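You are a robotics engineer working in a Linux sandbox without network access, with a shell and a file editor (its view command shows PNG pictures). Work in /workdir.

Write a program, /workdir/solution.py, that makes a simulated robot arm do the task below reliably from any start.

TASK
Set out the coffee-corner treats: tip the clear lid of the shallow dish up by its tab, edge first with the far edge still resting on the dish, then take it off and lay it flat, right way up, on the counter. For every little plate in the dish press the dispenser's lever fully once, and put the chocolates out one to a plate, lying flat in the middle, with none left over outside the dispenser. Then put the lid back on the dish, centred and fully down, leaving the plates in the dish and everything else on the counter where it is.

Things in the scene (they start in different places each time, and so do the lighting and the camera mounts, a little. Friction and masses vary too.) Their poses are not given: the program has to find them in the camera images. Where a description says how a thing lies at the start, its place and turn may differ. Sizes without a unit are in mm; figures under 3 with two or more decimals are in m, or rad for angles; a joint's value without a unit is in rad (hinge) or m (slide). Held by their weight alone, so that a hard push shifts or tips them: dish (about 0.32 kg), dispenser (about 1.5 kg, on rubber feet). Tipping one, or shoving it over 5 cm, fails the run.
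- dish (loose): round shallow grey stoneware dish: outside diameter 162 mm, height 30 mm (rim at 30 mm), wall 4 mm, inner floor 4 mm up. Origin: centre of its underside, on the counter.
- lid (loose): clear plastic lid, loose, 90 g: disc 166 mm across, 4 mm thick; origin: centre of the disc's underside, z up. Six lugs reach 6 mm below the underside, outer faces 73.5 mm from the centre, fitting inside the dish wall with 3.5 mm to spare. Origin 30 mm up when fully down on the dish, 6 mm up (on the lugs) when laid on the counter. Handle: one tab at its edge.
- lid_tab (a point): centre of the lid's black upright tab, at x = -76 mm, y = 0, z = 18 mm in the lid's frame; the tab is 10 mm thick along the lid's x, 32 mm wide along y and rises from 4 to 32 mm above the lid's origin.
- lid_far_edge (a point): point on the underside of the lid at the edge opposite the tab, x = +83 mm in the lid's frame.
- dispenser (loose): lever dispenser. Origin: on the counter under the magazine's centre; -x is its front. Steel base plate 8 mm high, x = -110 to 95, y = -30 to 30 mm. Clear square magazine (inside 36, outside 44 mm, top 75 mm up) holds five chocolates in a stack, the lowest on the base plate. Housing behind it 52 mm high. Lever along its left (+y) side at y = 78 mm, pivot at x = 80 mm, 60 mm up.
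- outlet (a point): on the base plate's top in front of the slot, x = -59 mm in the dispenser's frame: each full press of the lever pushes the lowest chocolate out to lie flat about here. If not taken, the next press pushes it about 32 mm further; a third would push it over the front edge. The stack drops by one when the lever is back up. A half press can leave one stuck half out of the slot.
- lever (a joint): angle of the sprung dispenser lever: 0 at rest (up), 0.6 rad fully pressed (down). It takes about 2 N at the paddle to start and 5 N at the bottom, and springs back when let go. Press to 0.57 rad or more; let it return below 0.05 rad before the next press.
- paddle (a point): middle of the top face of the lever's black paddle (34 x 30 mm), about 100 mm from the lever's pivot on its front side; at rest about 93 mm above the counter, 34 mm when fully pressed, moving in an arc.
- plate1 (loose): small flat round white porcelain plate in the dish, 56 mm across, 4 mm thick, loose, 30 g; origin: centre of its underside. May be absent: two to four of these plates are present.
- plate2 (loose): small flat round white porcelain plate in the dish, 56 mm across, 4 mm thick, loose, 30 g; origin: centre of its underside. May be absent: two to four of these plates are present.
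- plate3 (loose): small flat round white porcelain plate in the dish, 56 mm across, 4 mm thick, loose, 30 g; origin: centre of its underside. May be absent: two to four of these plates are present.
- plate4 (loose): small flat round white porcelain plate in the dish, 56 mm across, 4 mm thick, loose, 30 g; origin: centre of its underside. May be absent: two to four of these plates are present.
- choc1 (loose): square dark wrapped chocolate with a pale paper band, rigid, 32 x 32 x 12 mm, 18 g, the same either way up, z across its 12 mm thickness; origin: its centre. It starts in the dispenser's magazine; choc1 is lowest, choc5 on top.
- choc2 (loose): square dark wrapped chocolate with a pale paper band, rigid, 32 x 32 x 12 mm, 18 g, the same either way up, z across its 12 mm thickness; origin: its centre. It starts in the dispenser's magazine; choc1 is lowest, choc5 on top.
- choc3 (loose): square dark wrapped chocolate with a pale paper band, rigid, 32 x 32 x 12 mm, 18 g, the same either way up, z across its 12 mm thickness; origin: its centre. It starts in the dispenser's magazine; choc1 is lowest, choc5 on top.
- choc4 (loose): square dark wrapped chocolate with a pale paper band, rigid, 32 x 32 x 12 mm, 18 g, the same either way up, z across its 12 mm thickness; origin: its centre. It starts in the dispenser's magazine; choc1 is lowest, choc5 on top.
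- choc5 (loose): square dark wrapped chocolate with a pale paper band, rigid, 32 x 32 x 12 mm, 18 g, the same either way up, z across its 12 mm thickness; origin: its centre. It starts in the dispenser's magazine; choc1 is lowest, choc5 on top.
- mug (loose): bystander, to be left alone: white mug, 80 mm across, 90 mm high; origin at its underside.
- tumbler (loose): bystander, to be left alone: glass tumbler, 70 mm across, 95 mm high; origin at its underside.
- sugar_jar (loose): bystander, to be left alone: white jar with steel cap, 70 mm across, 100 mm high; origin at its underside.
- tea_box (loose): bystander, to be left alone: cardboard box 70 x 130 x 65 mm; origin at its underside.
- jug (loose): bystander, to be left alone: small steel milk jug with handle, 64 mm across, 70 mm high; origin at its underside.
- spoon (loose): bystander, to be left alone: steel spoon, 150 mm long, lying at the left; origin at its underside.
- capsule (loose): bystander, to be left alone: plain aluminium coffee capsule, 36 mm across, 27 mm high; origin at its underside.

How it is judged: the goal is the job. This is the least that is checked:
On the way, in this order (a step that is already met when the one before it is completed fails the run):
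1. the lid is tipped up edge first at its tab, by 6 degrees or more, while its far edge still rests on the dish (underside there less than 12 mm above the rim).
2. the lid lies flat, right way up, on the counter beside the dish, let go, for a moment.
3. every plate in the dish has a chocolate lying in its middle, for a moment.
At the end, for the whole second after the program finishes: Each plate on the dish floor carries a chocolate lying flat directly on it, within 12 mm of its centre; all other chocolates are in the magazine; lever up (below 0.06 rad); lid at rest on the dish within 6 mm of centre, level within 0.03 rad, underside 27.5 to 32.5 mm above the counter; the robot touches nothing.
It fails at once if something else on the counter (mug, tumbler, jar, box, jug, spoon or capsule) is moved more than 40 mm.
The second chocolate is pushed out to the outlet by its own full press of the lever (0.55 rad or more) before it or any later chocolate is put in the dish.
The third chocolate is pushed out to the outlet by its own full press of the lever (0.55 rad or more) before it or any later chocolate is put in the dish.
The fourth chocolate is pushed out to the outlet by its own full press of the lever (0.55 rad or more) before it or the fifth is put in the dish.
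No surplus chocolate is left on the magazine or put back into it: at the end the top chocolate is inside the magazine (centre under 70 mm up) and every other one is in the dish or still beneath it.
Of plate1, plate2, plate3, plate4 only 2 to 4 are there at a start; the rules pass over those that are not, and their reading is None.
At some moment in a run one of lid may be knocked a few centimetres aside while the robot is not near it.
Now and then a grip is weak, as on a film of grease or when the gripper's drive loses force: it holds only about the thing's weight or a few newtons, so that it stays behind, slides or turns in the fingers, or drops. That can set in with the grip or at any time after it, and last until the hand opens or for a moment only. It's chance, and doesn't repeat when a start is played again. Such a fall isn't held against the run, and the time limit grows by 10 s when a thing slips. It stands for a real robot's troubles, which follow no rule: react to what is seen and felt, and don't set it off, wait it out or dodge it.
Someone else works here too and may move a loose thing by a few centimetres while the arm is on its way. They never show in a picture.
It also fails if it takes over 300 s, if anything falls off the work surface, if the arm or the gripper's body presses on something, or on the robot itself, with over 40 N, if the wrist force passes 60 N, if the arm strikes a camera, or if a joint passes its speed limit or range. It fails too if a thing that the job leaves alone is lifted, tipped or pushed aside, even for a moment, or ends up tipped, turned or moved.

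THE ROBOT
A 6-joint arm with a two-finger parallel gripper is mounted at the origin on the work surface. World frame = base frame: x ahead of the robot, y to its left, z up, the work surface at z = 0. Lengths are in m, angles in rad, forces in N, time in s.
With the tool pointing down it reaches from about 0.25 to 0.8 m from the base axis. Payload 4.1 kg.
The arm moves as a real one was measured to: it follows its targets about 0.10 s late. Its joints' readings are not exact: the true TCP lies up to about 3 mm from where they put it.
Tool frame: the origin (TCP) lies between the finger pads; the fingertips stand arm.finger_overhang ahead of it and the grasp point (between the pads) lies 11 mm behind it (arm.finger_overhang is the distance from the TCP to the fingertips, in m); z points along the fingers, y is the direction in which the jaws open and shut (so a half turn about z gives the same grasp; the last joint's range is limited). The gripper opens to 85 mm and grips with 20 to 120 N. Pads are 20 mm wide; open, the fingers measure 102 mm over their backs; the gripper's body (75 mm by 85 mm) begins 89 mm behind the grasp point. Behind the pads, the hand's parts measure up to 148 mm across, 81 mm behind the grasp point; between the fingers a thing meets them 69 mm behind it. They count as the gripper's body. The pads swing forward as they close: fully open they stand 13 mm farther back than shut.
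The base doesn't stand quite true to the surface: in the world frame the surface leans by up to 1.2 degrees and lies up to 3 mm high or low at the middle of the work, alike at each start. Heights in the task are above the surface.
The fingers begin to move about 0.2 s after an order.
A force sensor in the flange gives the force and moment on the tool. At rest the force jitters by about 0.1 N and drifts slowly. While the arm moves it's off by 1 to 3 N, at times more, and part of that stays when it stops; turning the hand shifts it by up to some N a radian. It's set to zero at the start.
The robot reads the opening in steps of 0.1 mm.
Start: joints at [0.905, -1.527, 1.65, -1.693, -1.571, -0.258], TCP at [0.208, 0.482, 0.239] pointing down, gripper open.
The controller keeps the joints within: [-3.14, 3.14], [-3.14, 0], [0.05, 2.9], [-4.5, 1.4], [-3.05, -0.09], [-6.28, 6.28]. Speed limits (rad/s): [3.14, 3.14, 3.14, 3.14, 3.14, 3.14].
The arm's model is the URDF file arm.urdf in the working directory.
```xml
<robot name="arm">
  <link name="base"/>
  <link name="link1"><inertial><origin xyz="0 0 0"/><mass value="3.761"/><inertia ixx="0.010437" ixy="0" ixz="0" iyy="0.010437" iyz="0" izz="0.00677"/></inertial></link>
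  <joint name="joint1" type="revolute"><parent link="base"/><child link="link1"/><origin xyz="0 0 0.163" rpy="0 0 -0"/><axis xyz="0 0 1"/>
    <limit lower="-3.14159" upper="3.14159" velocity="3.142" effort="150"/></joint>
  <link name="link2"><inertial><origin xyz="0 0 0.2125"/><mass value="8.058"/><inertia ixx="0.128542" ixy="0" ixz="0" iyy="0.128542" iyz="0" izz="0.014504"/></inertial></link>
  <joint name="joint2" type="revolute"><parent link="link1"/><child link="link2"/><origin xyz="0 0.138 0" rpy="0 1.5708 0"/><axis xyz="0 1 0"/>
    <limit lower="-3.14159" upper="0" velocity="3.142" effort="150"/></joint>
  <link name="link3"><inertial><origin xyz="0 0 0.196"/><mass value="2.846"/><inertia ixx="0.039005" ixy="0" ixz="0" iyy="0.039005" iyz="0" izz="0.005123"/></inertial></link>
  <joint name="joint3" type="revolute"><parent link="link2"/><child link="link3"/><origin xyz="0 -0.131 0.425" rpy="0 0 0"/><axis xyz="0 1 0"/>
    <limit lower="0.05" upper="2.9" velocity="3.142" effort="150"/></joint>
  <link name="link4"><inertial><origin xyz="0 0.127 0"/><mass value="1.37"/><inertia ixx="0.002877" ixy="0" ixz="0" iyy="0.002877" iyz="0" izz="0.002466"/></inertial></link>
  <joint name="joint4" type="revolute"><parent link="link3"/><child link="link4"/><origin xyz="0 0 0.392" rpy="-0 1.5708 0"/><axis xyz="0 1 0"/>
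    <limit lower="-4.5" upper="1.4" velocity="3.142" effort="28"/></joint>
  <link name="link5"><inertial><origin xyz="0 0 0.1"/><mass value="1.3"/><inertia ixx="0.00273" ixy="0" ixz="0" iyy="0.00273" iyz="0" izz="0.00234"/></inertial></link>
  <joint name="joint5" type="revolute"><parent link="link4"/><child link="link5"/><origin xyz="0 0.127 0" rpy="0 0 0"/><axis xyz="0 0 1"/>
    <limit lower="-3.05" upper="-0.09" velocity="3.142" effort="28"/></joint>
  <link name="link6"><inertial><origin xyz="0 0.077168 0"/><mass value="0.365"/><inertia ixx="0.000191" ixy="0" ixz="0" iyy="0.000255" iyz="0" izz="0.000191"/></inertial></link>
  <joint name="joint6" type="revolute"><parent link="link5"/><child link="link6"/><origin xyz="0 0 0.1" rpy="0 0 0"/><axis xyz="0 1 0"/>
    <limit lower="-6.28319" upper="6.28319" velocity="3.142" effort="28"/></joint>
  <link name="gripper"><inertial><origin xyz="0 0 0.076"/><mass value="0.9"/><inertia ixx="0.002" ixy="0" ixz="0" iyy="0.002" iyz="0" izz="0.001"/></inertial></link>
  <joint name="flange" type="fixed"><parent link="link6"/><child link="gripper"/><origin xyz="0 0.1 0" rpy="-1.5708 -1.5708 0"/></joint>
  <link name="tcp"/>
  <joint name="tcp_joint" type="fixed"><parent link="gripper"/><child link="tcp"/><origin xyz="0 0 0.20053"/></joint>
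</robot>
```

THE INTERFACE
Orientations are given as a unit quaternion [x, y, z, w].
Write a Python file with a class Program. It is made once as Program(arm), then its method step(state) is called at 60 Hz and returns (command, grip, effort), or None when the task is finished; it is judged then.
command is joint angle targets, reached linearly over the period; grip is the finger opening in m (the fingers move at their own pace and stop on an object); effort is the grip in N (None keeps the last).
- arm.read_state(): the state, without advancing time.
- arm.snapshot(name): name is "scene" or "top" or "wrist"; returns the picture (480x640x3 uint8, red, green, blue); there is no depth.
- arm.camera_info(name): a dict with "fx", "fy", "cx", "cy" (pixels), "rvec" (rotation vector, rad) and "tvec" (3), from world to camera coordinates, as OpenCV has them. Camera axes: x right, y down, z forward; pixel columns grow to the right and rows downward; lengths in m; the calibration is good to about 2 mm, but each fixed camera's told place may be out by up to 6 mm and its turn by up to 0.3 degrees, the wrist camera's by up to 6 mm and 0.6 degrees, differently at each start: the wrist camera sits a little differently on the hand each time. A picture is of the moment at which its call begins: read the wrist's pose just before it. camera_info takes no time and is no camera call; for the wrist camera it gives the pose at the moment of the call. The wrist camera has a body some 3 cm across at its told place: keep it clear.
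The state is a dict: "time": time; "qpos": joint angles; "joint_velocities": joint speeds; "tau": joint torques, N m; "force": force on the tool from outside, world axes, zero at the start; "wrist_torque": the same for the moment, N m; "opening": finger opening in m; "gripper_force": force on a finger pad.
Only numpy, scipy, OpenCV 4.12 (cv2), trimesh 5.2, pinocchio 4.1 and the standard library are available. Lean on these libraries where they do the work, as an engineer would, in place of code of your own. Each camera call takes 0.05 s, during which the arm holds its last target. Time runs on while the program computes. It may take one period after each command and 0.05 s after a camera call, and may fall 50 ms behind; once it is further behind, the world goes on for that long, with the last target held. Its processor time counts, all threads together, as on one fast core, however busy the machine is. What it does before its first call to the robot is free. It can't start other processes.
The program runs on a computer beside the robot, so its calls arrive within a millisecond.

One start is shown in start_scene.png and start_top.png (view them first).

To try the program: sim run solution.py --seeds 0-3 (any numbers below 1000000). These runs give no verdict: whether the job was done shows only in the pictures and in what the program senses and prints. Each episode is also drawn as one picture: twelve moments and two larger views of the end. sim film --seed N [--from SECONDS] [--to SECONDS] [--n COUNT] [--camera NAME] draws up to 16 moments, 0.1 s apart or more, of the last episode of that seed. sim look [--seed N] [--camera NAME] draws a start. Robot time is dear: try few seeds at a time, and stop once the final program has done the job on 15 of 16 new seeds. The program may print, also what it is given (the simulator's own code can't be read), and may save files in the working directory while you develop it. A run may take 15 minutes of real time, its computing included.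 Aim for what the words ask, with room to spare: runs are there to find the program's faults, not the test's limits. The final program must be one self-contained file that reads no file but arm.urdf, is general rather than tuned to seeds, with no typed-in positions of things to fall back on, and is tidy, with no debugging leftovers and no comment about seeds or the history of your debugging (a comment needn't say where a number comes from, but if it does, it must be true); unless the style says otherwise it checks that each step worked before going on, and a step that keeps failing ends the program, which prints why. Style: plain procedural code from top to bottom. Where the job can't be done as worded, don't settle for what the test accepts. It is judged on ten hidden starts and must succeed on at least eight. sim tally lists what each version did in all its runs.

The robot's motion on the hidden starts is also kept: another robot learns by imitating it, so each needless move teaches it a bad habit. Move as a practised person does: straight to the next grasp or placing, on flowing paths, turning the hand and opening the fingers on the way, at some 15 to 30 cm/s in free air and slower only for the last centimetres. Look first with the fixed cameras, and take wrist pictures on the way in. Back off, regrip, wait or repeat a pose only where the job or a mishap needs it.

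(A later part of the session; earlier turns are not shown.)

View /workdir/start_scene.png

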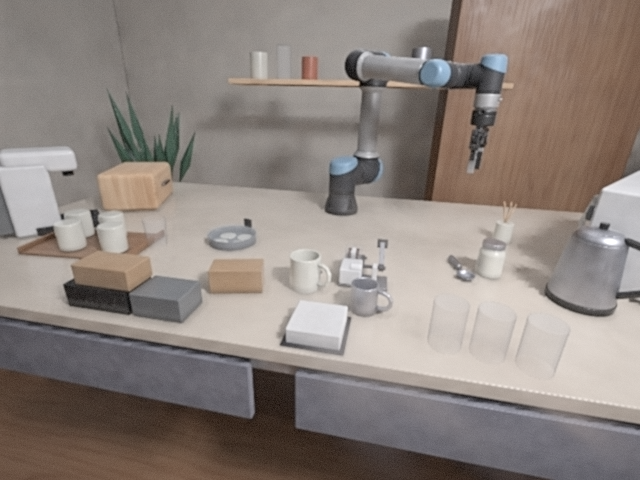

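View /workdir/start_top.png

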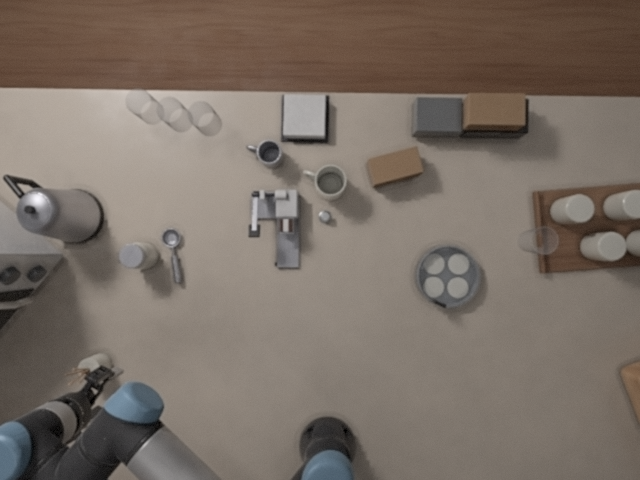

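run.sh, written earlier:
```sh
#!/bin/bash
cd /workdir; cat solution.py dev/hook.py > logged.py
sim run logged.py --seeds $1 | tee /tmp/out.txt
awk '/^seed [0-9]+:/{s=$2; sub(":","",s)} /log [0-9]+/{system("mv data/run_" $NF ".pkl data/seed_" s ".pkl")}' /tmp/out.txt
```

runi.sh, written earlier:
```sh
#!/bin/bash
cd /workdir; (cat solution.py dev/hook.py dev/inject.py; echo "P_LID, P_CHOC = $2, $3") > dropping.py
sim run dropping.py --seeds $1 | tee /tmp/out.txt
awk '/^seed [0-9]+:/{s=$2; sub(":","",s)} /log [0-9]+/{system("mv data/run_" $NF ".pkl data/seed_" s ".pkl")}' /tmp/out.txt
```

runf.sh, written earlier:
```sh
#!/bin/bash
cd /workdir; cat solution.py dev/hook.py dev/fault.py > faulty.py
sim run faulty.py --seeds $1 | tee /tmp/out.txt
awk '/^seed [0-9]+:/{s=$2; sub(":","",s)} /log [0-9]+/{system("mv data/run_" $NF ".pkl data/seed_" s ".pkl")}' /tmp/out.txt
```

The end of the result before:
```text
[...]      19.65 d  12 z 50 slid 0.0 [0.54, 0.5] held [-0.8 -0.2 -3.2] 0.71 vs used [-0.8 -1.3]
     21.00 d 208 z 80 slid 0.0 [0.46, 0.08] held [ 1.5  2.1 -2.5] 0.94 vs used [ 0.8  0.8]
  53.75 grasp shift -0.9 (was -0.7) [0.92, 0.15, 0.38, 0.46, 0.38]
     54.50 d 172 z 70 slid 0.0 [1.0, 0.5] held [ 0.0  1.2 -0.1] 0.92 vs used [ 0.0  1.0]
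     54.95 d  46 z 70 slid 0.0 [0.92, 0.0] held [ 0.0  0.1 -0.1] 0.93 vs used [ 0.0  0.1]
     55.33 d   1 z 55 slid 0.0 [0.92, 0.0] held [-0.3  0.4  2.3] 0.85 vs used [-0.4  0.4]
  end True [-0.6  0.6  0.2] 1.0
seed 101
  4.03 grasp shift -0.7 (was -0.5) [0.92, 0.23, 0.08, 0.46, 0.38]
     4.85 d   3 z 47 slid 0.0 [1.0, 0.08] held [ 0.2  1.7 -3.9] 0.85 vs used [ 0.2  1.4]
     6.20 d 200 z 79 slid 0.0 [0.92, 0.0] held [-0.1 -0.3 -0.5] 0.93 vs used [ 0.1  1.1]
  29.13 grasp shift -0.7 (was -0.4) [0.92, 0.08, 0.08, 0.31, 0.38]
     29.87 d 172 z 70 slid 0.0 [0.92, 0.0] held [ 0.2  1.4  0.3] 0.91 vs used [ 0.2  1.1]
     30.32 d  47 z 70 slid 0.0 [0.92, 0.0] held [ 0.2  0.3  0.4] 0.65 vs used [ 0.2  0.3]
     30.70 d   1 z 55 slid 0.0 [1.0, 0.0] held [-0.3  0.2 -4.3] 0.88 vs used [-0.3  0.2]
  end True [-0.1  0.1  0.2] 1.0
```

```bash
cd /workdir/dev && cat > e1.py <<'E'
from ed import *
between('def tab_shift','def bluer_than','''def tab_shift(view, axis, around=0.0):
    """How far the held tab is from where it is thought to be along one axis of the hand, by the foot of its end."""
    view = SimpleNamespace(**{**vars(view), "matrix": view.matrix @ view.hand, "seen": np.ones_like(view.seen)})
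    foot = placed(robot.held.in_hand, [TAB_X, 0, 0.004]) + lines_mm((16, 4, 0), (16, -4, 0))
    direction = np.eye(6)[axis]
    shift, agreement = fit_edges(view, [(-view.light, 0.1, foot)], around * direction, 0.01 * direction, (11, 4, 2))
    return shift[axis] if agreement > 0.5 else 0.0


''')
rep('tab_shift(view, axis=2, starts=(0, -0.015))','tab_shift(view, axis=2, around=-0.01)')
rep('axis=0, starts=(0, -0.005, 0.005, -0.01, 0.01))','axis=0)')
rep('slid if slid > 0.0015 else 0.0','slid if 0.0015 < slid < TAB_TOP - TAB_GRIP_Z else 0.0')
rep('    if agreement > 0.5:\n        robot.held.in_hand','    if agreement > 0.55:\n        robot.held.in_hand')
done()
E
python e1.py; cat > t24.py <<'E'
from replay import *
np.set_printoptions(precision=1,floatmode='fixed',sign=' ')
out=[]
for seed in sys.argv[1:]:
    P=pictures(load(seed));p=P[0][0];so.set_up_arm(Arm({'state':p[4],'wrist':p[2:4]}));so.calibrate_wrist_camera();msg=''
    for n,(p,f) in enumerate(P[:-1]):
        q,g=P[n+1]
        if p[1]!='wrist' or p[4]['time']<.5 or p[5] or not q[5] or q[5]['width']>.02: continue
        robot.arm=Arm({'state':p[4],p[1]:p[2:4]});vars(scene).update(copy.deepcopy(p[7]));robot.held=None;robot.goal=so.pose_of(so.hand_frame(p[4]))
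        v=so.take_picture('wrist');FITS.clear();r=so.see_lid_and_dish(v)
        h=so.pose_of(so.hand_frame(q[4]));d=so.relative(h,so.compose(scene.lid,so.make_pose(so.TAB_X)))[:2]*1e3
        robot.arm=Arm({'state':q[4],q[1]:q[2:4]});robot.held=so.SimpleNamespace(**copy.deepcopy(q[5]));robot.held.solid=so.TAB
        s=so.tab_shift(so.take_picture('wrist'),0)*1e3
        msg+=f" | {p[4]['time']:.0f}s {r} new{d} true x {s:.1f}"
        if len(out)<6 and p[4]['time']>20: out.append(overlay(p[2],FITS[-2:-1],1,v.seen))
    print(seed,msg)
save('m.png',mosaic(out,3))
E
python t24.py 103 11 19 101 0 2 3 4 5 6 7 9 10 12 13 14 15 16 17 18 20 21 22 23
```

View /workdir/pics/m.png

```text
103  | 3s True new[-0.1 -0.0] true x -1.3 | 25s True new[-53.4 -25.1] true x 2.2 | 30s True new[-0.0 -0.0] true x -0.7 | 35s True new[-0.1 -0.1] true x -0.4
11  | 2s True new[-0.1  0.0] true x -2.3 | 26s True new[ 4.7  0.1] true x 4.1
19  | 3s True new[-0.1  0.1] true x -1.8 | 52s True new[-0.1  0.1] true x -4.5 | 56s True new[-0.0  0.1] true x -0.3 | 59s True new[-0.1  0.1] true x -0.3
101  | 3s True new[ 0.1  0.1] true x -0.5 | 28s True new[ 0.1  0.0] true x -0.4
0  | 2s True new[-0.5 -3.8] true x -0.8 | 37s True new[-135.3  129.3] true x -0.8
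2  | 1s True new[-0.3 -3.9] true x -1.6 | 50s True new[-137.7  120.5] true x -0.8
3  | 4s True new[-4.5 -4.1] true x 0.0 | 48s True new[ 124.7  162.9] true x -0.4
4  | 2s True new[-0.3  0.1] true x -1.4 | 39s True new[ 1.0  0.0] true x 0.3
5  | 3s True new[-0.0  0.1] true x -0.7 | 40s True new[-0.0  0.1] true x -1.2
6  | 2s True new[-0.3  0.1] true x -1.3 | 36s True new[-0.5 -0.0] true x -0.8
7  | 3s True new[-0.2  0.2] true x -0.8 | 44s True new[-0.2  0.0] true x 0.7
9  | 3s True new[ 0.1  0.1] true x -0.8 | 27s True new[ 0.0  0.2] true x -0.5
10  | 2s True new[-0.1  0.2] true x -1.1 | 32s True new[-0.0  0.1] true x -0.3
12  | 3s True new[-0.0  0.1] true x -0.6 | 45s True new[-0.0  0.2] true x -0.4
13  | 3s True new[ 0.0  0.1] true x -1.2 | 44s True new[-0.0  0.1] true x -0.7
14  | 3s True new[-0.1  0.0] true x -1.4 | 36s True new[-0.1 -0.0] true x -1.5 | 40s True new[-0.1  0.0] true x -0.5 | 44s True new[-0.2 -0.1] true x -0.7
15  | 5s True new[-0.3  0.2] true x -1.1 | 7s True new[-0.3  0.1] true x -0.7 | 10s True new[-0.3  0.1] true x -0.7 | 14s True new[-0.3  0.1] true x 0.0 | 42s True new[-0.3  0.2] true x -1.0
16  | 3s True new[ 0.0  0.1] true x -0.3 | 43s True new[ 0.0  0.2] true x -0.5
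17  | 2s True new[-0.1  0.1] true x -1.3 | 27s True new[-0.1  0.1] true x -1.2
18  | 3s True new[ 0.1  0.1] true x -0.2 | 34s True new[ 0.1  0.1] true x -0.9 | 40s True new[ 0.2 -0.0] true x 0.0 | 44s True new[ 0.1  0.1] true x -0.1
20  | 3s True new[ 0.0  0.1] true x -0.3 | 45s True new[ 0.0  0.2] true x -0.4
21  | 2s True new[ 0.2 -0.1] true x -1.3 | 55s True new[-0.1 -0.1] true x -1.4
22  | 3s True new[ 0.1  0.0] true x -0.9 | 7s True new[ 1.2  0.1] true x 0.8 | 10s True new[ 0.1  0.0] true x -0.9 | 14s True new[ 0.1  0.1] true x -0.3 | 18s True new[ 0.1  0.1] true x -0.8 | 53s True new[ 0.2  0.1] true x -0.7
23  | 1s True new[-0.1  0.0] true x -1.1 | 65s True new[-0.2  0.1] true x -0.5
```

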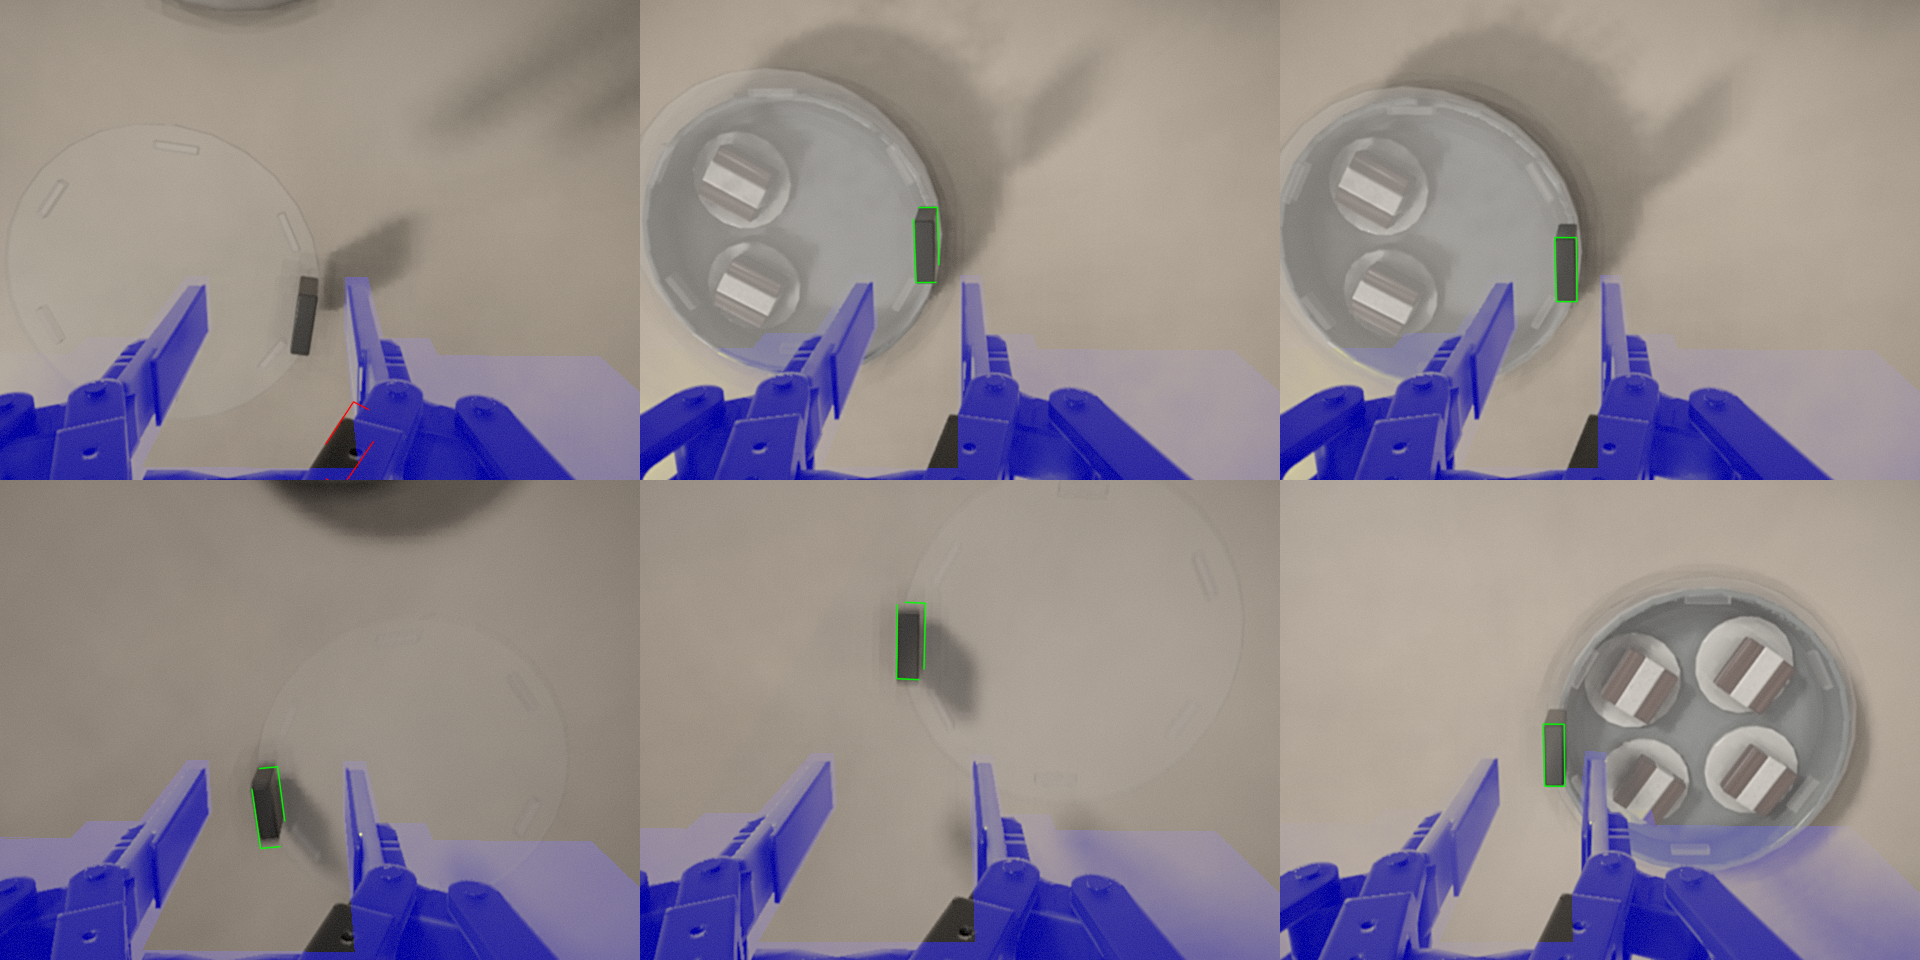

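```bash
cd /workdir/dev && cat > e1.py <<'E'
from ed import *
rep('box_mm((-22, 22), (-45, 45), (125, 130))','box_mm((-22, 22), (-45, 45), (tip + 100, 130))')
between('def see_slide','def lid_is_seated','''def fit_held_lid(view, sideways, turn):
    """Find how the lid really sits in the fingers, by its tinted edge over the counter or its lugs over the dish.

    sideways and turn say how far it may have shifted along its tab and turned about it.
    """
    hand, eye = pose_of(view.hand, robot.goal[5]), np.linalg.inv(view.matrix)[:3, 3]
    view = SimpleNamespace(**{**vars(view), "matrix": view.matrix @ view.hand})
    guess = compose(robot.held.in_hand, make_pose(x=TAB_X, z=-robot.held.slid))
    XXX
''')
E
sed -n '/^def see_slide/,/^def lid_is_seated/p' ../solution.py
```

```text
def see_slide(view):
    """Note how far the held lid has slid down the fingers."""
    slid = -tab_shift(view, axis=2, around=-0.01)
    robot.held.slid = slid if 0.0015 < slid < TAB_TOP - TAB_GRIP_Z else 0.0


def see_held_lid(view):
    """Find how the lid really sits in the fingers, by its tinted edge over the counter or its lugs over the dish."""
    see_slide(view)
    hand, eye = pose_of(view.hand, robot.goal[5]), np.linalg.inv(view.matrix)[:3, 3]
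    guess = compose(compose(hand, robot.held.in_hand), make_pose(x=TAB_X, z=-robot.held.slid))
    lugs = sorted([lug - [TAB_X, 0, 0] for lug in LUGS], key=lambda lug: apart(placed(guess, lug).mean(axis=0), eye))
    if apart(compose(guess, make_pose(x=-TAB_X)), scene.dish) < 0.015:
        outlines = [(view.light, 0.02, np.vstack([silhouette(view, lug, guess) for lug in lugs[:2]]))]
    else:
        view = hiding(view, [placed(scene.dish, DISH * [1.02, 1.02, 1])])
        outlines = [(cv2.GaussianBlur(view.cool, (0, 0), 1), 0.003, silhouette(view, LID_FROM_TAB, guess))]
    tab, agreement = fit_edges(view, outlines, guess, [0.001, 0.0001, 0.003, 0, 0, 0.05], (12, 6, 3, 2))
    if agreement > 0.55:
        robot.held.in_hand[[0, 1, 5]] = relative(hand, compose(tab, make_pose(x=-TAB_X)))[[0, 1, 5]]


def lid_is_seated(view):
```

```bash
cd /workdir/dev && cat > e1.py <<'E'
from ed import *
rep('box_mm((-22, 22), (-45, 45), (125, 130))','box_mm((-22, 22), (-45, 45), (tip + 100, 130))')
between('def see_slide','def lid_is_seated','''def fit_held_lid(view, shift, turn):
    """Find how the lid really sits in the fingers, by its tinted edge over the counter or its lugs over the dish.

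    shift and turn say how far it may have moved along its tab and swung about it.
    """
    over_dish = apart(compose(pose_of(view.hand), robot.held.in_hand), scene.dish) < 0.015
    view = from_hand(view if over_dish else hiding(view, [placed(scene.dish, DISH * [1.02, 1.02, 1])]))
    guess = compose(robot.held.in_hand, make_pose(x=TAB_X, z=-robot.held.slid))
    if over_dish:
        lugs = [lug - [TAB_X, 0, 0] for lug in LUGS]
        lugs.sort(key=lambda lug: apart(placed(guess, lug).mean(axis=0), eye_of(view)))
        outline = view.light, 0.02, np.vstack([silhouette(view, lug, guess) for lug in lugs[:2]])
    else:
        outline = cv2.GaussianBlur(view.cool, (0, 0), 1), 0.003, silhouette(view, LID_FROM_TAB, guess)
    tab, agreement = fit_edges(view, [outline], guess, [shift, 0.001, 0.002, 0, 0, turn], (20, 10, 5, 2))
    if agreement > 0.55:
        robot.held.in_hand[[0, 1, 5]] = compose(tab, make_pose(x=-TAB_X))[[0, 1, 5]]


def see_grip(view):
    """Note where along its tab the lid has been gripped."""
    fit_held_lid(view, shift=0.006, turn=0)
    robot.held.in_hand[0] += tab_shift(view, axis=0)


def see_slide(view):
    """Note how far the held lid has slid down the fingers."""
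    slid = -tab_shift(view, axis=2, around=-0.01)
    robot.held.slid = slid if 0.0015 < slid < TAB_TOP - TAB_GRIP_Z else 0.0


def see_held_lid(view):
    see_slide(view)
    fit_held_lid(view, shift=0.0001, turn=0.05)


''')
rep('''    view = SimpleNamespace(**{**vars(view), "matrix": view.matrix @ view.hand, "seen": np.ones_like(view.seen)})
''','''    view = from_hand(view)
    view.seen = np.ones_like(view.seen)
''')
rep('''def grid(centre''','''def from_hand(view):
    """The same view for things given in the hand's frame."""
    return SimpleNamespace(**{**vars(view), "matrix": view.matrix @ view.hand})


def eye_of(view):
    return np.linalg.inv(view.matrix)[:3, 3]


def grid(centre''')
rep('''[TAB_X, 0, 0.024]), np.linalg.inv(view.matrix)[:3, 3]''','''[TAB_X, 0, 0.024]), eye_of(view)''')
rep('''robot.held.in_hand[0] += tab_shift(take_picture("wrist"), axis=0)''','''see_grip(take_picture("wrist"))''')
done()
E
python e1.py; python -m pyflakes ../solution.py; python - <<'E'
s=open('t23.py').read()
i=s.index("                s=so.tab_shift");j=s.index("\n",i)
s=s[:i]+'''                b=prev.in_hand.copy();so.see_grip(v);print(f"  {p[4]['time']:.2f} grasp lid {(FITS[0][3][0]-FITS[0][2])[:3]*1e3} {FITS[0][3][1]:.2f} then foot {FITS[1][3][0][0]*1e3:.1f} {FITS[1][3][1]:.2f} total {(prev.in_hand-b)[0]*1e3:.1f} (was {[g[2][0][0] for g in f if g[3]=='tab_shift'][0]*1e3:.1f})");continue'''+s[j:]
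s=s.replace("{[round(float(x[3][1]),2) for x in FITS[:2]]} ","")
open('t23.py','w').write(s)
E
python t23.py 103 14 21 19 18 17 11 15 22 101 9 | grep -v "d *[34][0-9] z"; python t24.py 103 11 19 101
```

```text
seed 103
  4.18 grasp lid [ 6.7 -3.1 -3.1] 0.66 then foot 0.0 0.00 total 6.7 (was -1.3)
     5.00 d   6 z 47 slid 0.0 held [-1.5 -0.2 -1.8] 0.43 vs used [-3.1 -7.9]
     6.32 d 199 z 79 slid 0.0 held [ 3.8  7.4  2.7] 0.70 vs used [ 0.7 -0.6]
  26.48 grasp lid [ 2.1 -1.6 -1.1] 0.23 then foot 2.2 0.83 total 2.2 (was 2.2)
     27.25 d 174 z 70 slid 0.0 held [-1.5  0.3 -1.6] 0.21 vs used [ 0.0  0.0]
     28.00 d   1 z 73 slid 0.0 held [-1.2 -4.0 -1.1] 0.19 vs used [ 0.0  0.0]
  end False [ 1.0 -1.1 -9.3] 0.44
  31.62 grasp lid [ 1.9 -3.7 -3.5] 0.29 then foot -0.7 1.00 total -0.7 (was -0.7)
     31.77 d   5 z 30 slid 0.0 held [-3.6 -2.4 -3.4] 0.35 vs used [ 0.0  0.0]
     32.65 d  22 z 105 slid 0.0 held [ 0.7 -3.5  0.7] 0.00 vs used [ 0.0  0.0]
     33.03 d   0 z 55 slid 0.0 held [ 1.9 -3.1  1.0] 0.44 vs used [ 0.0  0.0]
  end False [ 0.3 -3.5  3.8] 0.77
  35.97 grasp lid [ 3.0 -5.4 -4.3] 0.41 then foot -0.4 1.00 total -0.4 (was -0.4)
     36.12 d   1 z 30 slid 0.0 held [-5.4 -3.6 -4.3] 0.35 vs used [ 0.0  0.0]
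     37.00 d  22 z 105 slid 0.0 held [ 0.7 -2.3  1.0] 0.00 vs used [ 0.0  0.0]
     37.38 d   2 z 55 slid 0.0 held [ 1.5 -2.0 -0.3] 0.58 vs used [ 1.5 -2.0]
  end True [ 0.6 -2.0  0.3] 0.89
seed 14
  4.37 grasp lid [ 7.1  1.9  2.0] 0.36 then foot -1.4 1.00 total -1.4 (was -1.4)
     5.18 d   4 z 47 slid 0.0 held [ 0.2 -1.2 -1.6] 0.49 vs used [ 0.0  0.0]
     6.52 d 204 z 79 slid 0.0 held [ 1.0 -0.4  1.4] 0.73 vs used [ 1.0 -0.4]
  37.57 grasp lid [-1.0  1.0  1.6] 0.72 then foot -0.5 1.00 total -1.5 (was -1.5)
     38.18 d 166 z 68 slid 0.0 held [ 0.1 -0.5  1.0] 0.59 vs used [ 1.1 -0.5]
     39.02 d   1 z 55 slid 0.0 held [-0.5 -0.8 -2.2] 0.64 vs used [-0.1 -0.8]
  end False [-1.9 -2.9  1.9] 0.51
  41.57 grasp lid [ 5.5 -2.7 -2.9] 0.49 then foot -0.5 1.00 total -0.5 (was -0.5)
     41.72 d   2 z 30 slid 0.0 held [-3.2 -7.1 -1.9] 0.47 vs used [ 0.0  0.0]
     42.10 d   3 z 55 slid 0.0 held [ 1.1 -2.9  0.9] 0.57 vs used [ 1.1 -2.9]
  end False [-1.0 -0.2  2.6] 0.36
  45.27 grasp lid [ 1.5 -5.2 -5.1] 0.41 then foot -0.7 1.00 total -0.7 (was -0.7)
     45.42 d   5 z 31 slid 0.0 held [-5.3 -2.0 -5.4] 0.44 vs used [ 0.0  0.0]
     45.80 d   2 z 55 slid 3.7 held [ 0.5 -1.9  0.2] 0.62 vs used [ 0.5 -1.9]
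  end True [-0.1 -1.9  0.2] 0.95
seed 21
  3.30 grasp lid [-0.6 -6.4 -5.8] 0.52 then foot -1.3 1.00 total -1.3 (was -1.3)
     4.12 d   3 z 47 slid 0.0 held [-0.9 -0.9 -1.9] 0.47 vs used [ 0.0  0.0]
     5.45 d 196 z 79 slid 0.0 held [ 1.0  0.0  1.3] 0.72 vs used [ 1.0  0.0]
  55.83 grasp lid [-1.4  0.9  2.5] 0.70 then foot -0.0 1.00 total -1.4 (was -1.4)
     56.80 d 173 z 70 slid 0.0 held [ 0.2 -0.1  1.7] 0.72 vs used [ 1.1 -0.1]
     58.22 d  15 z 108 slid 0.0 held [-0.0 -0.3 -0.1] 0.00 vs used [ 0.1 -0.0]
     58.60 d   0 z 55 slid 0.0 held [ 0.1  0.8 -1.8] 0.35 vs used [ 0.1 -0.0]
  end True [-1.2 -0.6  0.2] 0.71
seed 19
  4.18 grasp lid [-0.6 -0.3  1.0] 0.97 then foot -1.2 1.00 total -1.8 (was -1.8)
     5.00 d   6 z 47 slid 0.0 held [-0.1  0.7  1.6] 0.70 vs used [ 0.1  0.7]
     6.40 d 210 z 78 slid 0.0 held [-0.1 -0.3 -0.3] 0.97 vs used [ 0.1  0.4]
  52.78 grasp lid [-3.9 -0.4  0.9] 0.99 then foot -0.6 1.00 total -4.5 (was -4.5)
     53.57 d 174 z 70 slid 0.0 held [-0.1  0.5  0.0] 0.97 vs used [ 0.2  0.5]
     54.40 d   1 z 55 slid 0.0 held [-0.0  0.5 -0.2] 0.80 vs used [-0.0  0.5]
  end False [-3.0  4.4  3.5] 0.78
  56.95 grasp lid [ 2.2 -0.3  2.5] 0.51 then foot -0.3 1.00 total -0.3 (was -0.3)
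     57.10 d   2 z 30 slid 0.0 held [ 0.6  2.3 -1.5] 0.38 vs used [ 0.0  0.0]
     57.48 d   2 z 55 slid 0.0 held [ 0.1  2.6  0.3] 0.52 vs used [-0.2 -2.5]
  end False [-0.5  2.6  3.8] 0.9
  60.37 grasp lid [ 1.8 -0.5  3.1] 0.89 then foot -2.1 1.00 total -0.3 (was -0.3)
     60.52 d   2 z 30 slid 0.0 held [-0.0  2.2  0.2] 0.62 vs used [ 0.4  2.2]
     60.90 d   0 z 55 slid 0.0 held [-0.1 -0.3  0.1] 0.61 vs used [-0.7 -0.2]
  end True [-1.4 -0.4  1.3] 0.99
seed 18
  4.60 grasp lid [ 0.7 -0.2 -0.4] 1.00 then foot -0.9 1.00 total -0.2 (was -0.2)
     5.42 d   3 z 47 slid 0.0 held [ 0.0  0.9  1.0] 0.84 vs used [ 0.2  0.9]
     6.80 d 209 z 78 slid 0.0 held [ 0.3 -0.3  0.3] 0.89 vs used [ 0.5  0.6]
  35.27 grasp lid [-0.4 -0.5  0.6] 0.91 then foot -0.6 1.00 total -0.9 (was -0.9)
     35.92 d 166 z 69 slid 0.0 held [ 0.0  0.6 -0.2] 0.92 vs used [ 0.5  0.6]
     36.75 d   1 z 55 slid 4.6 held [-0.7 -0.5 -2.4] 0.94 vs used [-0.7 -0.5]
  end False [-5.0  0.6  3.9] 0.9
  41.20 grasp lid [ 3.0 -0.1  1.0] 0.93 then foot -2.0 0.50 total 3.0 (was 1.0)
     41.32 d   7 z 33 slid 0.0 held [ 0.1  0.0  1.3] 0.93 vs used [ 0.1  3.0]
     41.70 d   3 z 55 slid 0.0 held [-0.3 -0.0  1.7] 0.97 vs used [-0.1  3.0]
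  end False [ 2.8  3.4  1.6] 0.59
  44.98 grasp lid [ 1.5 -0.6  1.1] 0.69 then foot -1.7 1.00 total -0.1 (was -0.1)
     45.13 d   5 z 31 slid 0.0 held [ 0.2  1.7 -1.1] 0.59 vs used [ 0.8  1.7]
     45.52 d   2 z 55 slid 0.0 held [-0.1  0.2 -1.1] 0.76 vs used [ 0.6  1.9]
  end True [-0.1  1.0  0.5] 0.99
seed 17
  2.87 grasp lid [-0.3 -0.2  0.4] 0.81 then foot -0.9 1.00 total -1.3 (was -1.3)
     3.68 d   3 z 47 slid 0.0 held [ 0.3  1.4 -0.7] 0.60 vs used [ 0.5  1.4]
     5.02 d 204 z 79 slid 3.4 held [-0.2 -0.2  2.7] 0.93 vs used [ 0.3  1.2]
  28.63 grasp lid [-0.7 -0.3  1.7] 0.99 then foot -0.5 1.00 total -1.2 (was -1.2)
     29.57 d 172 z 70 slid 0.0 held [ 0.2  0.8  0.6] 0.87 vs used [ 0.5  0.8]
     30.40 d   0 z 55 slid 0.0 held [-1.5 -2.4 -0.7] 0.52 vs used [ 0.0  0.0]
  end True [-0.2  0.2  0.4] 0.93
seed 11
  3.07 grasp lid [-0.9 -0.2  0.7] 1.00 then foot -1.4 1.00 total -2.3 (was -2.3)
     3.88 d   4 z 47 slid 0.0 held [ 0.2  1.6  0.9] 0.71 vs used [ 0.4  1.5]
     5.37 d 214 z 84 slid 0.0 held [-0.2 -0.6  0.4] 0.95 vs used [ 0.2  0.9]
  26.62 grasp lid [ 4.8 -0.2  1.6] 0.92 then foot -0.7 1.00 total 4.1 (was 4.1)
     28.22 d   1 z 55 slid 0.0 held [ 0.1  1.2  0.7] 0.83 vs used [ 0.3  1.2]
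  end True [-0.6  1.0  1.3] 0.91
seed 15
  5.63 grasp lid [-0.3 -0.2 -1.0] 0.82 then foot -0.8 1.00 total -1.1 (was -0.9)
     6.45 d   6 z 46 slid 5.8 held [ 1.6  0.4 -0.3] 0.63 vs used [ 1.9  0.2]
  8.15 grasp lid [ 0.4 -0.3 -0.1] 0.74 then foot -1.1 1.00 total -0.7 (was -0.4)
     8.97 d   4 z 47 slid 0.0 held [-0.1  0.8  0.0] 0.91 vs used [ 0.2  0.6]
  10.80 grasp lid [ 0.0 -0.2 -1.0] 0.80 then foot -0.8 1.00 total -0.7 (was -0.5)
     11.62 d   4 z 47 slid 0.0 held [ 0.1  0.8 -1.3] 0.91 vs used [ 0.3  0.6]
  15.10 grasp lid [-4.1 -0.2 -7.3] 0.00 then foot 0.0 0.00 total 0.0 (was 0.0)
     16.12 d 201 z 51 slid 0.0 held [ 0.6 -4.8  2.5] 0.92 vs used [ 0.6 -4.8]
  42.68 grasp lid [-0.7 -0.4  0.6] 0.92 then foot -0.3 1.00 total -1.1 (was -0.8)
seed 22
  4.37 grasp lid [ 0.4  0.3  0.0] 1.00 then foot -1.3 1.00 total -0.9 (was -0.9)
     5.18 d   7 z 46 slid 19.6 held [ 4.1  0.8  0.7] 0.78 vs used [ 3.8  0.8]
  7.75 grasp lid [ 2.1  0.3  0.2] 0.95 then foot -1.3 1.00 total 0.8 (was 0.8)
     8.57 d   7 z 46 slid 15.4 held [ 3.3  1.3 -1.1] 0.87 vs used [ 3.1  1.3]
  11.35 grasp lid [ 0.4  0.2  0.1] 0.98 then foot -1.3 1.00 total -0.9 (was -0.9)
     12.17 d   4 z 47 slid 0.0 held [ 0.2  1.3  0.3] 0.87 vs used [-0.0  1.3]
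  15.43 grasp lid [-1.2  0.5  0.4] 0.63 then foot 0.8 1.00 total -0.3 (was -0.3)
     16.25 d  12 z 49 slid 19.1 held [ 2.7 -1.5  0.4] 0.77 vs used [ 2.2 -1.5]
  18.83 grasp lid [ 0.2 -0.2 -0.2] 0.66 then foot -1.0 1.00 total -0.8 (was -0.8)
     19.65 d  12 z 50 slid 0.0 held [-1.1 -1.2 -1.3] 0.71 vs used [-0.9 -1.2]
     21.00 d 208 z 80 slid 0.0 held [ 1.7  2.0 -2.4] 0.94 vs used [ 0.8  0.8]
  53.75 grasp lid [ 0.3 -0.0  0.3] 0.94 then foot -1.0 1.00 total -0.7 (was -0.7)
     54.50 d 172 z 70 slid 0.0 held [ 0.0  1.0 -0.1] 0.92 vs used [ 0.1  1.0]
     55.33 d   1 z 55 slid 0.0 held [-0.1  0.4  0.2] 0.87 vs used [-0.1  0.4]
  end True [-0.6  0.6  0.2] 1.0
seed 101
  4.03 grasp lid [ 1.1  0.1 -0.1] 0.97 then foot -1.6 1.00 total -0.5 (was -0.5)
     4.85 d   2 z 47 slid 0.0 held [ 0.2  1.5 -2.5] 0.84 vs used [ 0.1  1.5]
     6.20 d 200 z 79 slid 0.0 held [ 0.0 -0.4 -0.5] 0.93 vs used [ 0.1  1.1]
  29.13 grasp lid [ 0.6 -0.0  0.3] 0.93 then foot -1.1 1.00 total -0.4 (was -0.4)
     29.87 d 172 z 70 slid 0.0 held [ 0.2  1.1  0.3] 0.92 vs used [ 0.2  1.1]
     30.70 d   1 z 55 slid 0.0 held [-0.3  0.3 -3.2] 0.89 vs used [-0.3  0.3]
  end True [-0.1  0.1  0.2] 1.0
seed 9
  4.15 grasp lid [ 0.4 -0.1  0.4] 0.99 then foot -1.2 1.00 total -0.8 (was -0.8)
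     4.97 d   3 z 47 slid 0.0 held [-0.1  1.2  1.8] 0.86 vs used [ 0.1  1.2]
     6.30 d 194 z 79 slid 0.0 held [ 0.5 -0.3 -0.9] 0.94 vs used [ 0.5  0.9]
  28.07 grasp lid [ 0.4 -0.6  0.6] 0.91 then foot -1.0 1.00 total -0.5 (was -0.5)
     29.63 d   1 z 55 slid 0.0 held [-0.4  0.4 -0.0] 0.82 vs used [-0.4  0.4]
  end True [-0.7  0.6  1.0] 1.0
103  | 3s True new[-0.1 -0.0] true x -1.3 | 25s True new[10.7 -0.1] true x 2.2 | 30s True new[-0.0 -0.0] true x -0.7 | 35s True new[-0.1 -0.1] true x -0.4
11  | 2s True new[-0.1  0.0] true x -2.3 | 26s True new[ 4.7  0.1] true x 4.1
19  | 3s True new[-0.1  0.1] true x -1.8 | 52s True new[-0.1  0.1] true x -4.5 | 56s True new[-0.0  0.1] true x -0.3 | 59s True new[-0.1  0.1] true x -0.3
101  | 3s True new[ 0.1  0.1] true x -0.5 | 28s True new[ 0.1  0.0] true x -0.4
```

```bash
cd /workdir/dev && cat > e1.py <<'E'
from ed import *
rep('''    side = min((-np.pi / 2, np.pi / 2), key=lambda turn: abs(scene.lid[5] + turn - robot.goal[5])
               + 2 * abs(scene.lid[5] + turn - scene.dispenser[5]))
    scene.tab_grip = make_pose(x=TAB_X, z=TAB_GRIP_Z, yaw=side)
''','')
rep('''    """Take the tab across its thickness, so that the pads carry the lid's moment."""
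    def aim():
        return pose_of(frame(scene.lid) @ frame(scene.tab_grip), robot.goal[5])
''','''    """Take the tab across its thickness, the way round that shows the wrist camera most of the lid."""
    grip = make_pose(x=TAB_X, z=TAB_GRIP_Z, yaw=np.pi / 2)

    def aim():
        return pose_of(frame(scene.lid) @ frame(grip), robot.goal[5])
''')
rep('relative(scene.tab_grip, make_pose())','relative(grip, make_pose())')
rep('''    tab, agreement = fit_edges(view, [outline], guess, [shift, 0.001, 0.002, 0, 0, turn], (20, 10, 5, 2))
''','''    reaches = (10, 5, 2) if over_dish else (20, 10, 5, 2)
    tab, agreement = fit_edges(view, [outline], guess, [shift, 0.001, 0.002, 0, 0, turn], reaches)
''')
rep('    if agreement > 0.55:\n        robot.held.in_hand','    if agreement > 0.6:\n        robot.held.in_hand')
done()
E
python e1.py; python -m pyflakes ../solution.py; python - <<'E'
from off import *
Y=[]
for s in S:
    so.set_up_arm(Arm(s));so.survey();Y.append((scene.lid[5],scene.dispenser[5],robot.goal[5]))
print(np.round(np.array(Y).T,2))
E
./run.sh 103,14,21;  python t23.py 103 14 21
```

```text
[[ 0.37  0.37 -0.58  0.   -0.79 -0.84 -0.68 -0.68 -0.21 -0.21 -0.37 -0.89 -0.47 -0.58  0.89 -0.26 -0.37 -0.73  0.   -0.89  0.37 -0.42  0.47 -0.84]
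 [-0.04  0.14 -0.27 -0.18 -0.25 -0.2  -0.1   0.22 -0.07  0.27  0.21 -0.2  -0.22 -0.29  0.15 -0.09  0.22  0.05  0.07  0.05 -0.23  0.31  0.21 -0.18]
 [ 1.16  1.16  1.16  1.16  1.16  1.16  1.16  1.16  1.16  1.16  1.16  1.16  1.16  1.16  1.16  1.16  1.16  1.16  1.16  1.16  1.16  1.16  1.16  1.16]]
seed 103: ran (33.15 s)
  peaks (forces smoothed over 0.04 s; joint_speed as a share of its limit): {'wrist_N': 14.25, 'joint_speed': 0.57}
  printed:
    log 755351404506
    done: 2 plates served
seed 14: ran (42.67 s)
  peaks (forces smoothed over 0.04 s; joint_speed as a share of its limit): {'wrist_N': 14.5, 'joint_speed': 0.55}; upsets: ['lid knocked at 23.0 s']
  printed:
    log 755643748663
    done: 3 plates served
seed 21: ran (50.92 s)
  peaks (forces smoothed over 0.04 s; joint_speed as a share of its limit): {'wrist_N': 15.08, 'joint_speed': 0.59}; upsets: ['lid knocked at 38.7 s']
  printed:
    log 755449301992
    done: 4 plates served
seed 14 drawn, picture: /workdir/pics/film_65_14.png
seed 21 drawn, picture: /workdir/pics/film_65_21.png
seed 103 drawn, picture: /workdir/pics/film_65_103.png
3 run
seed 103
  4.18 grasp lid [ 0.7 -0.2 -0.9] 1.00 then foot -1.0 1.00 total -0.3 (was -1.0)
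     5.12 d   3 z 47 slid 0.0 held [ 0.4  1.0 -1.2] 0.97 vs used [ 0.4  1.0]
     6.52 d 202 z 78 slid 0.0 held [-0.2 -0.7 -1.4] 0.96 vs used [ 0.2  0.3]
  28.33 grasp lid [ 0.1 -0.5  1.2] 0.98 then foot -0.8 1.00 total -0.7 (was -0.8)
     29.07 d 170 z 70 slid 0.0 held [-0.0  0.7  0.1] 0.93 vs used [-0.0  0.7]
     29.52 d  45 z 70 slid 0.0 held [-0.0  0.0  0.2] 0.94 vs used [-0.0  0.0]
     29.90 d   1 z 55 slid 0.0 held [-0.2  0.3 -0.9] 0.86 vs used [-0.2  0.3]
  end True [-0.5  0.2  0.2] 0.99
seed 14
  4.37 grasp lid [ 0.6 -0.1 -1.0] 0.99 then foot -1.0 1.00 total -0.5 (was -1.0)
     5.30 d   4 z 47 slid 0.0 held [ 0.4  1.0 -2.4] 0.89 vs used [ 0.4  1.0]
     6.72 d 206 z 78 slid 0.0 held [-0.3 -0.7 -0.7] 0.91 vs used [ 0.1  0.3]
  38.27 grasp lid [ 0.1 -0.2 -0.2] 0.90 then foot -0.3 1.00 total -0.2 (was -0.3)
     38.88 d 165 z 68 slid 0.0 held [ 0.1  0.2 -0.9] 0.94 vs used [ 0.1  0.2]
     39.33 d  45 z 70 slid 0.0 held [-0.1 -0.0 -0.4] 0.91 vs used [-0.1 -0.0]
     39.72 d   1 z 55 slid 0.0 held [ 0.1  0.8 -0.4] 0.74 vs used [ 0.1  0.8]
  end True [-1.0 -0.1 -0.4] 0.97
seed 21
  2.33 grasp lid [ 0.3 -0.1 -0.2] 0.93 then foot -1.2 1.00 total -0.8 (was -1.2)
     3.27 d   3 z 47 slid 0.0 held [ 0.3  1.2 -0.7] 0.80 vs used [ 0.3  1.2]
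     4.67 d 196 z 79 slid 0.0 held [ 0.3 -0.4  0.5] 0.85 vs used [ 0.5  0.8]
  46.05 grasp lid [ 0.4 -0.5  0.2] 0.94 then foot -0.9 1.00 total -0.4 (was -0.9)
     47.03 d 169 z 70 slid 0.0 held [ 0.1  1.0  1.1] 0.76 vs used [ 0.1  1.0]
     47.48 d  44 z 70 slid 0.0 held [-0.0 -0.0  0.9] 0.41 vs used [ 0.0  0.0]
     47.87 d   1 z 55 slid 0.0 held [-0.3  0.5 -2.1] 0.88 vs used [-0.3  0.5]
  end True [ 0.4 -0.1  0.1] 0.97
```

```bash
cd /workdir/dev && cat > fault.py <<'E'

# ======== development: make the remembered dish and dispenser wrong by 35 mm, as if they had been moved
_ap = approach
def approach(aim, see, *a, **k):
    t = np.random.uniform(0, 6.28); d = make_pose(.035 * np.cos(t), .035 * np.sin(t))
    if see is see_dispenser:
        scene.dispenser = scene.dispenser + d + make_pose(yaw=np.random.uniform(-.15, .15))
    elif see is see_dish_and_plates or (k.get("see_early") is see_held_lid):
        scene.dish = scene.dish + d
        for p in scene.plates:
            p.pose = p.pose + d
            if p.choc is not None: p.choc = p.choc + d
    return (yield from _ap(aim, see, *a, **k))
E
./runf.sh 24; python t23.py 24 | tail -5; python show.py 24 | grep -v "^   *\(see_\|fit\|tab\|lid_\)" | grep "<touch\|put_choc\|False"| cut -c1-130; ./runi.sh 25,26 0.4 0.5
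```

```text
seed 24: ran (63.1 s)
  peaks (forces smoothed over 0.04 s; joint_speed as a share of its limit): {'wrist_N': 14.86, 'joint_speed': 0.56}; upsets: ['lid knocked at 47.8 s']
  printed:
    log 918738627860
    done: 4 plates served
seed 24 drawn, picture: /workdir/pics/film_66_24.png
1 run
     59.12 d 171 z 70 slid 0.0 held [ 0.1  0.8 -0.4] 0.90 vs used [ 0.1  0.8]
     59.57 d  46 z 70 slid 0.0 held [-0.1 -0.0 -0.3] 0.92 vs used [-0.1 -0.0]
     59.77 d  40 z 70 slid 0.0 held [-0.1  0.0 -0.1] 0.82 vs used [-0.1  0.0]
     60.15 d   1 z 55 slid 0.0 held [-0.1  0.4  0.9] 0.90 vs used [-0.1  0.4]
  end True [-0.3 -0.1 -0.1] 1.0
8.07 <touch_down (np.float64(0.01508496699612044), array([ 0.463 , -0.1628,  0.0151,  0.    ,  0.    ,  2.1155]))
13.23 <touch_down (np.float64(0.0355073293105859), array([ 0.4103,  0.3803,  0.0355,  0.    ,  0.    , -0.233 ]))
19.57 <touch_down (np.float64(0.011492502350945396), array([ 0.4073, -0.3716,  0.0115,  0.    ,  0.    , -0.2232]))
20.13 <put_choc (np.True_, array([ 0.4073, -0.3716,  0.0715,  0.    ,  0.    , -0.2232]))
24.58 <touch_down (np.float64(0.03547414825565804), array([ 0.41  ,  0.3797,  0.0355,  0.    ,  0.    , -0.2308]))
31.67 <touch_down (np.float64(0.014063827069031875), array([ 0.4732, -0.3658,  0.0141,  0.    ,  0.    , -0.2286]))
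32.23 <put_choc (np.True_, array([ 0.4732, -0.3658,  0.0741,  0.    ,  0.    , -0.2286]))
36.72 <touch_down (np.float64(0.03576181130866296), array([ 0.4105,  0.3798,  0.0358,  0.    ,  0.    , -0.2319]))
43.18 <touch_down (None, array([ 0.4021, -0.3095,  0.009 ,  0.    ,  0.    , -0.239 ]))
43.75 <put_choc (np.True_, array([ 0.4021, -0.3095,  0.069 ,  0.    ,  0.    , -0.239 ]))
48.57 <touch_down (np.float64(0.03574981832778795), array([ 0.4105,  0.3803,  0.0357,  0.    ,  0.    , -0.2313]))
54.55 <touch_down (np.float64(0.01148899971946879), array([ 0.4656, -0.3022,  0.0115,  0.    ,  0.    , -0.2273]))
55.12 <put_choc (np.True_, array([ 0.4656, -0.3022,  0.0715,  0.    ,  0.    , -0.2273]))
60.93 <touch_down (np.float64(0.039055482641517834), array([ 0.3716, -0.3757,  0.0391,  0.    ,  0.    ,  2.0679]))
seed 25: stopped at 11.90 s: the force at the wrist passed 60 N (11.9 s)
  peaks (forces smoothed over 0.04 s; joint_speed as a share of its limit): {'wrist_N': 67.4, 'joint_speed': 0.35}
  printed:
    log 119215735313
seed 26: ran (49.5 s)
  peaks (forces smoothed over 0.04 s; joint_speed as a share of its limit): {'wrist_N': 53.35, 'joint_speed': 0.58}; upsets: ['lid knocked at 17.9 s']
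  printed:
    log 119407569572
      (drop of 0.031 at 14.5, 1.5 s after the grip)
    the chocolate slipped
      (drop of 0.031 at 33.2, 1.6 s after the grip)
    the chocolate slipped
    giving up: a chocolate cannot be gripped
seed 25 drawn, picture: /workdir/pics/film_68_25.png
seed 26 drawn, picture: /workdir/pics/film_68_26.png
2 run
```

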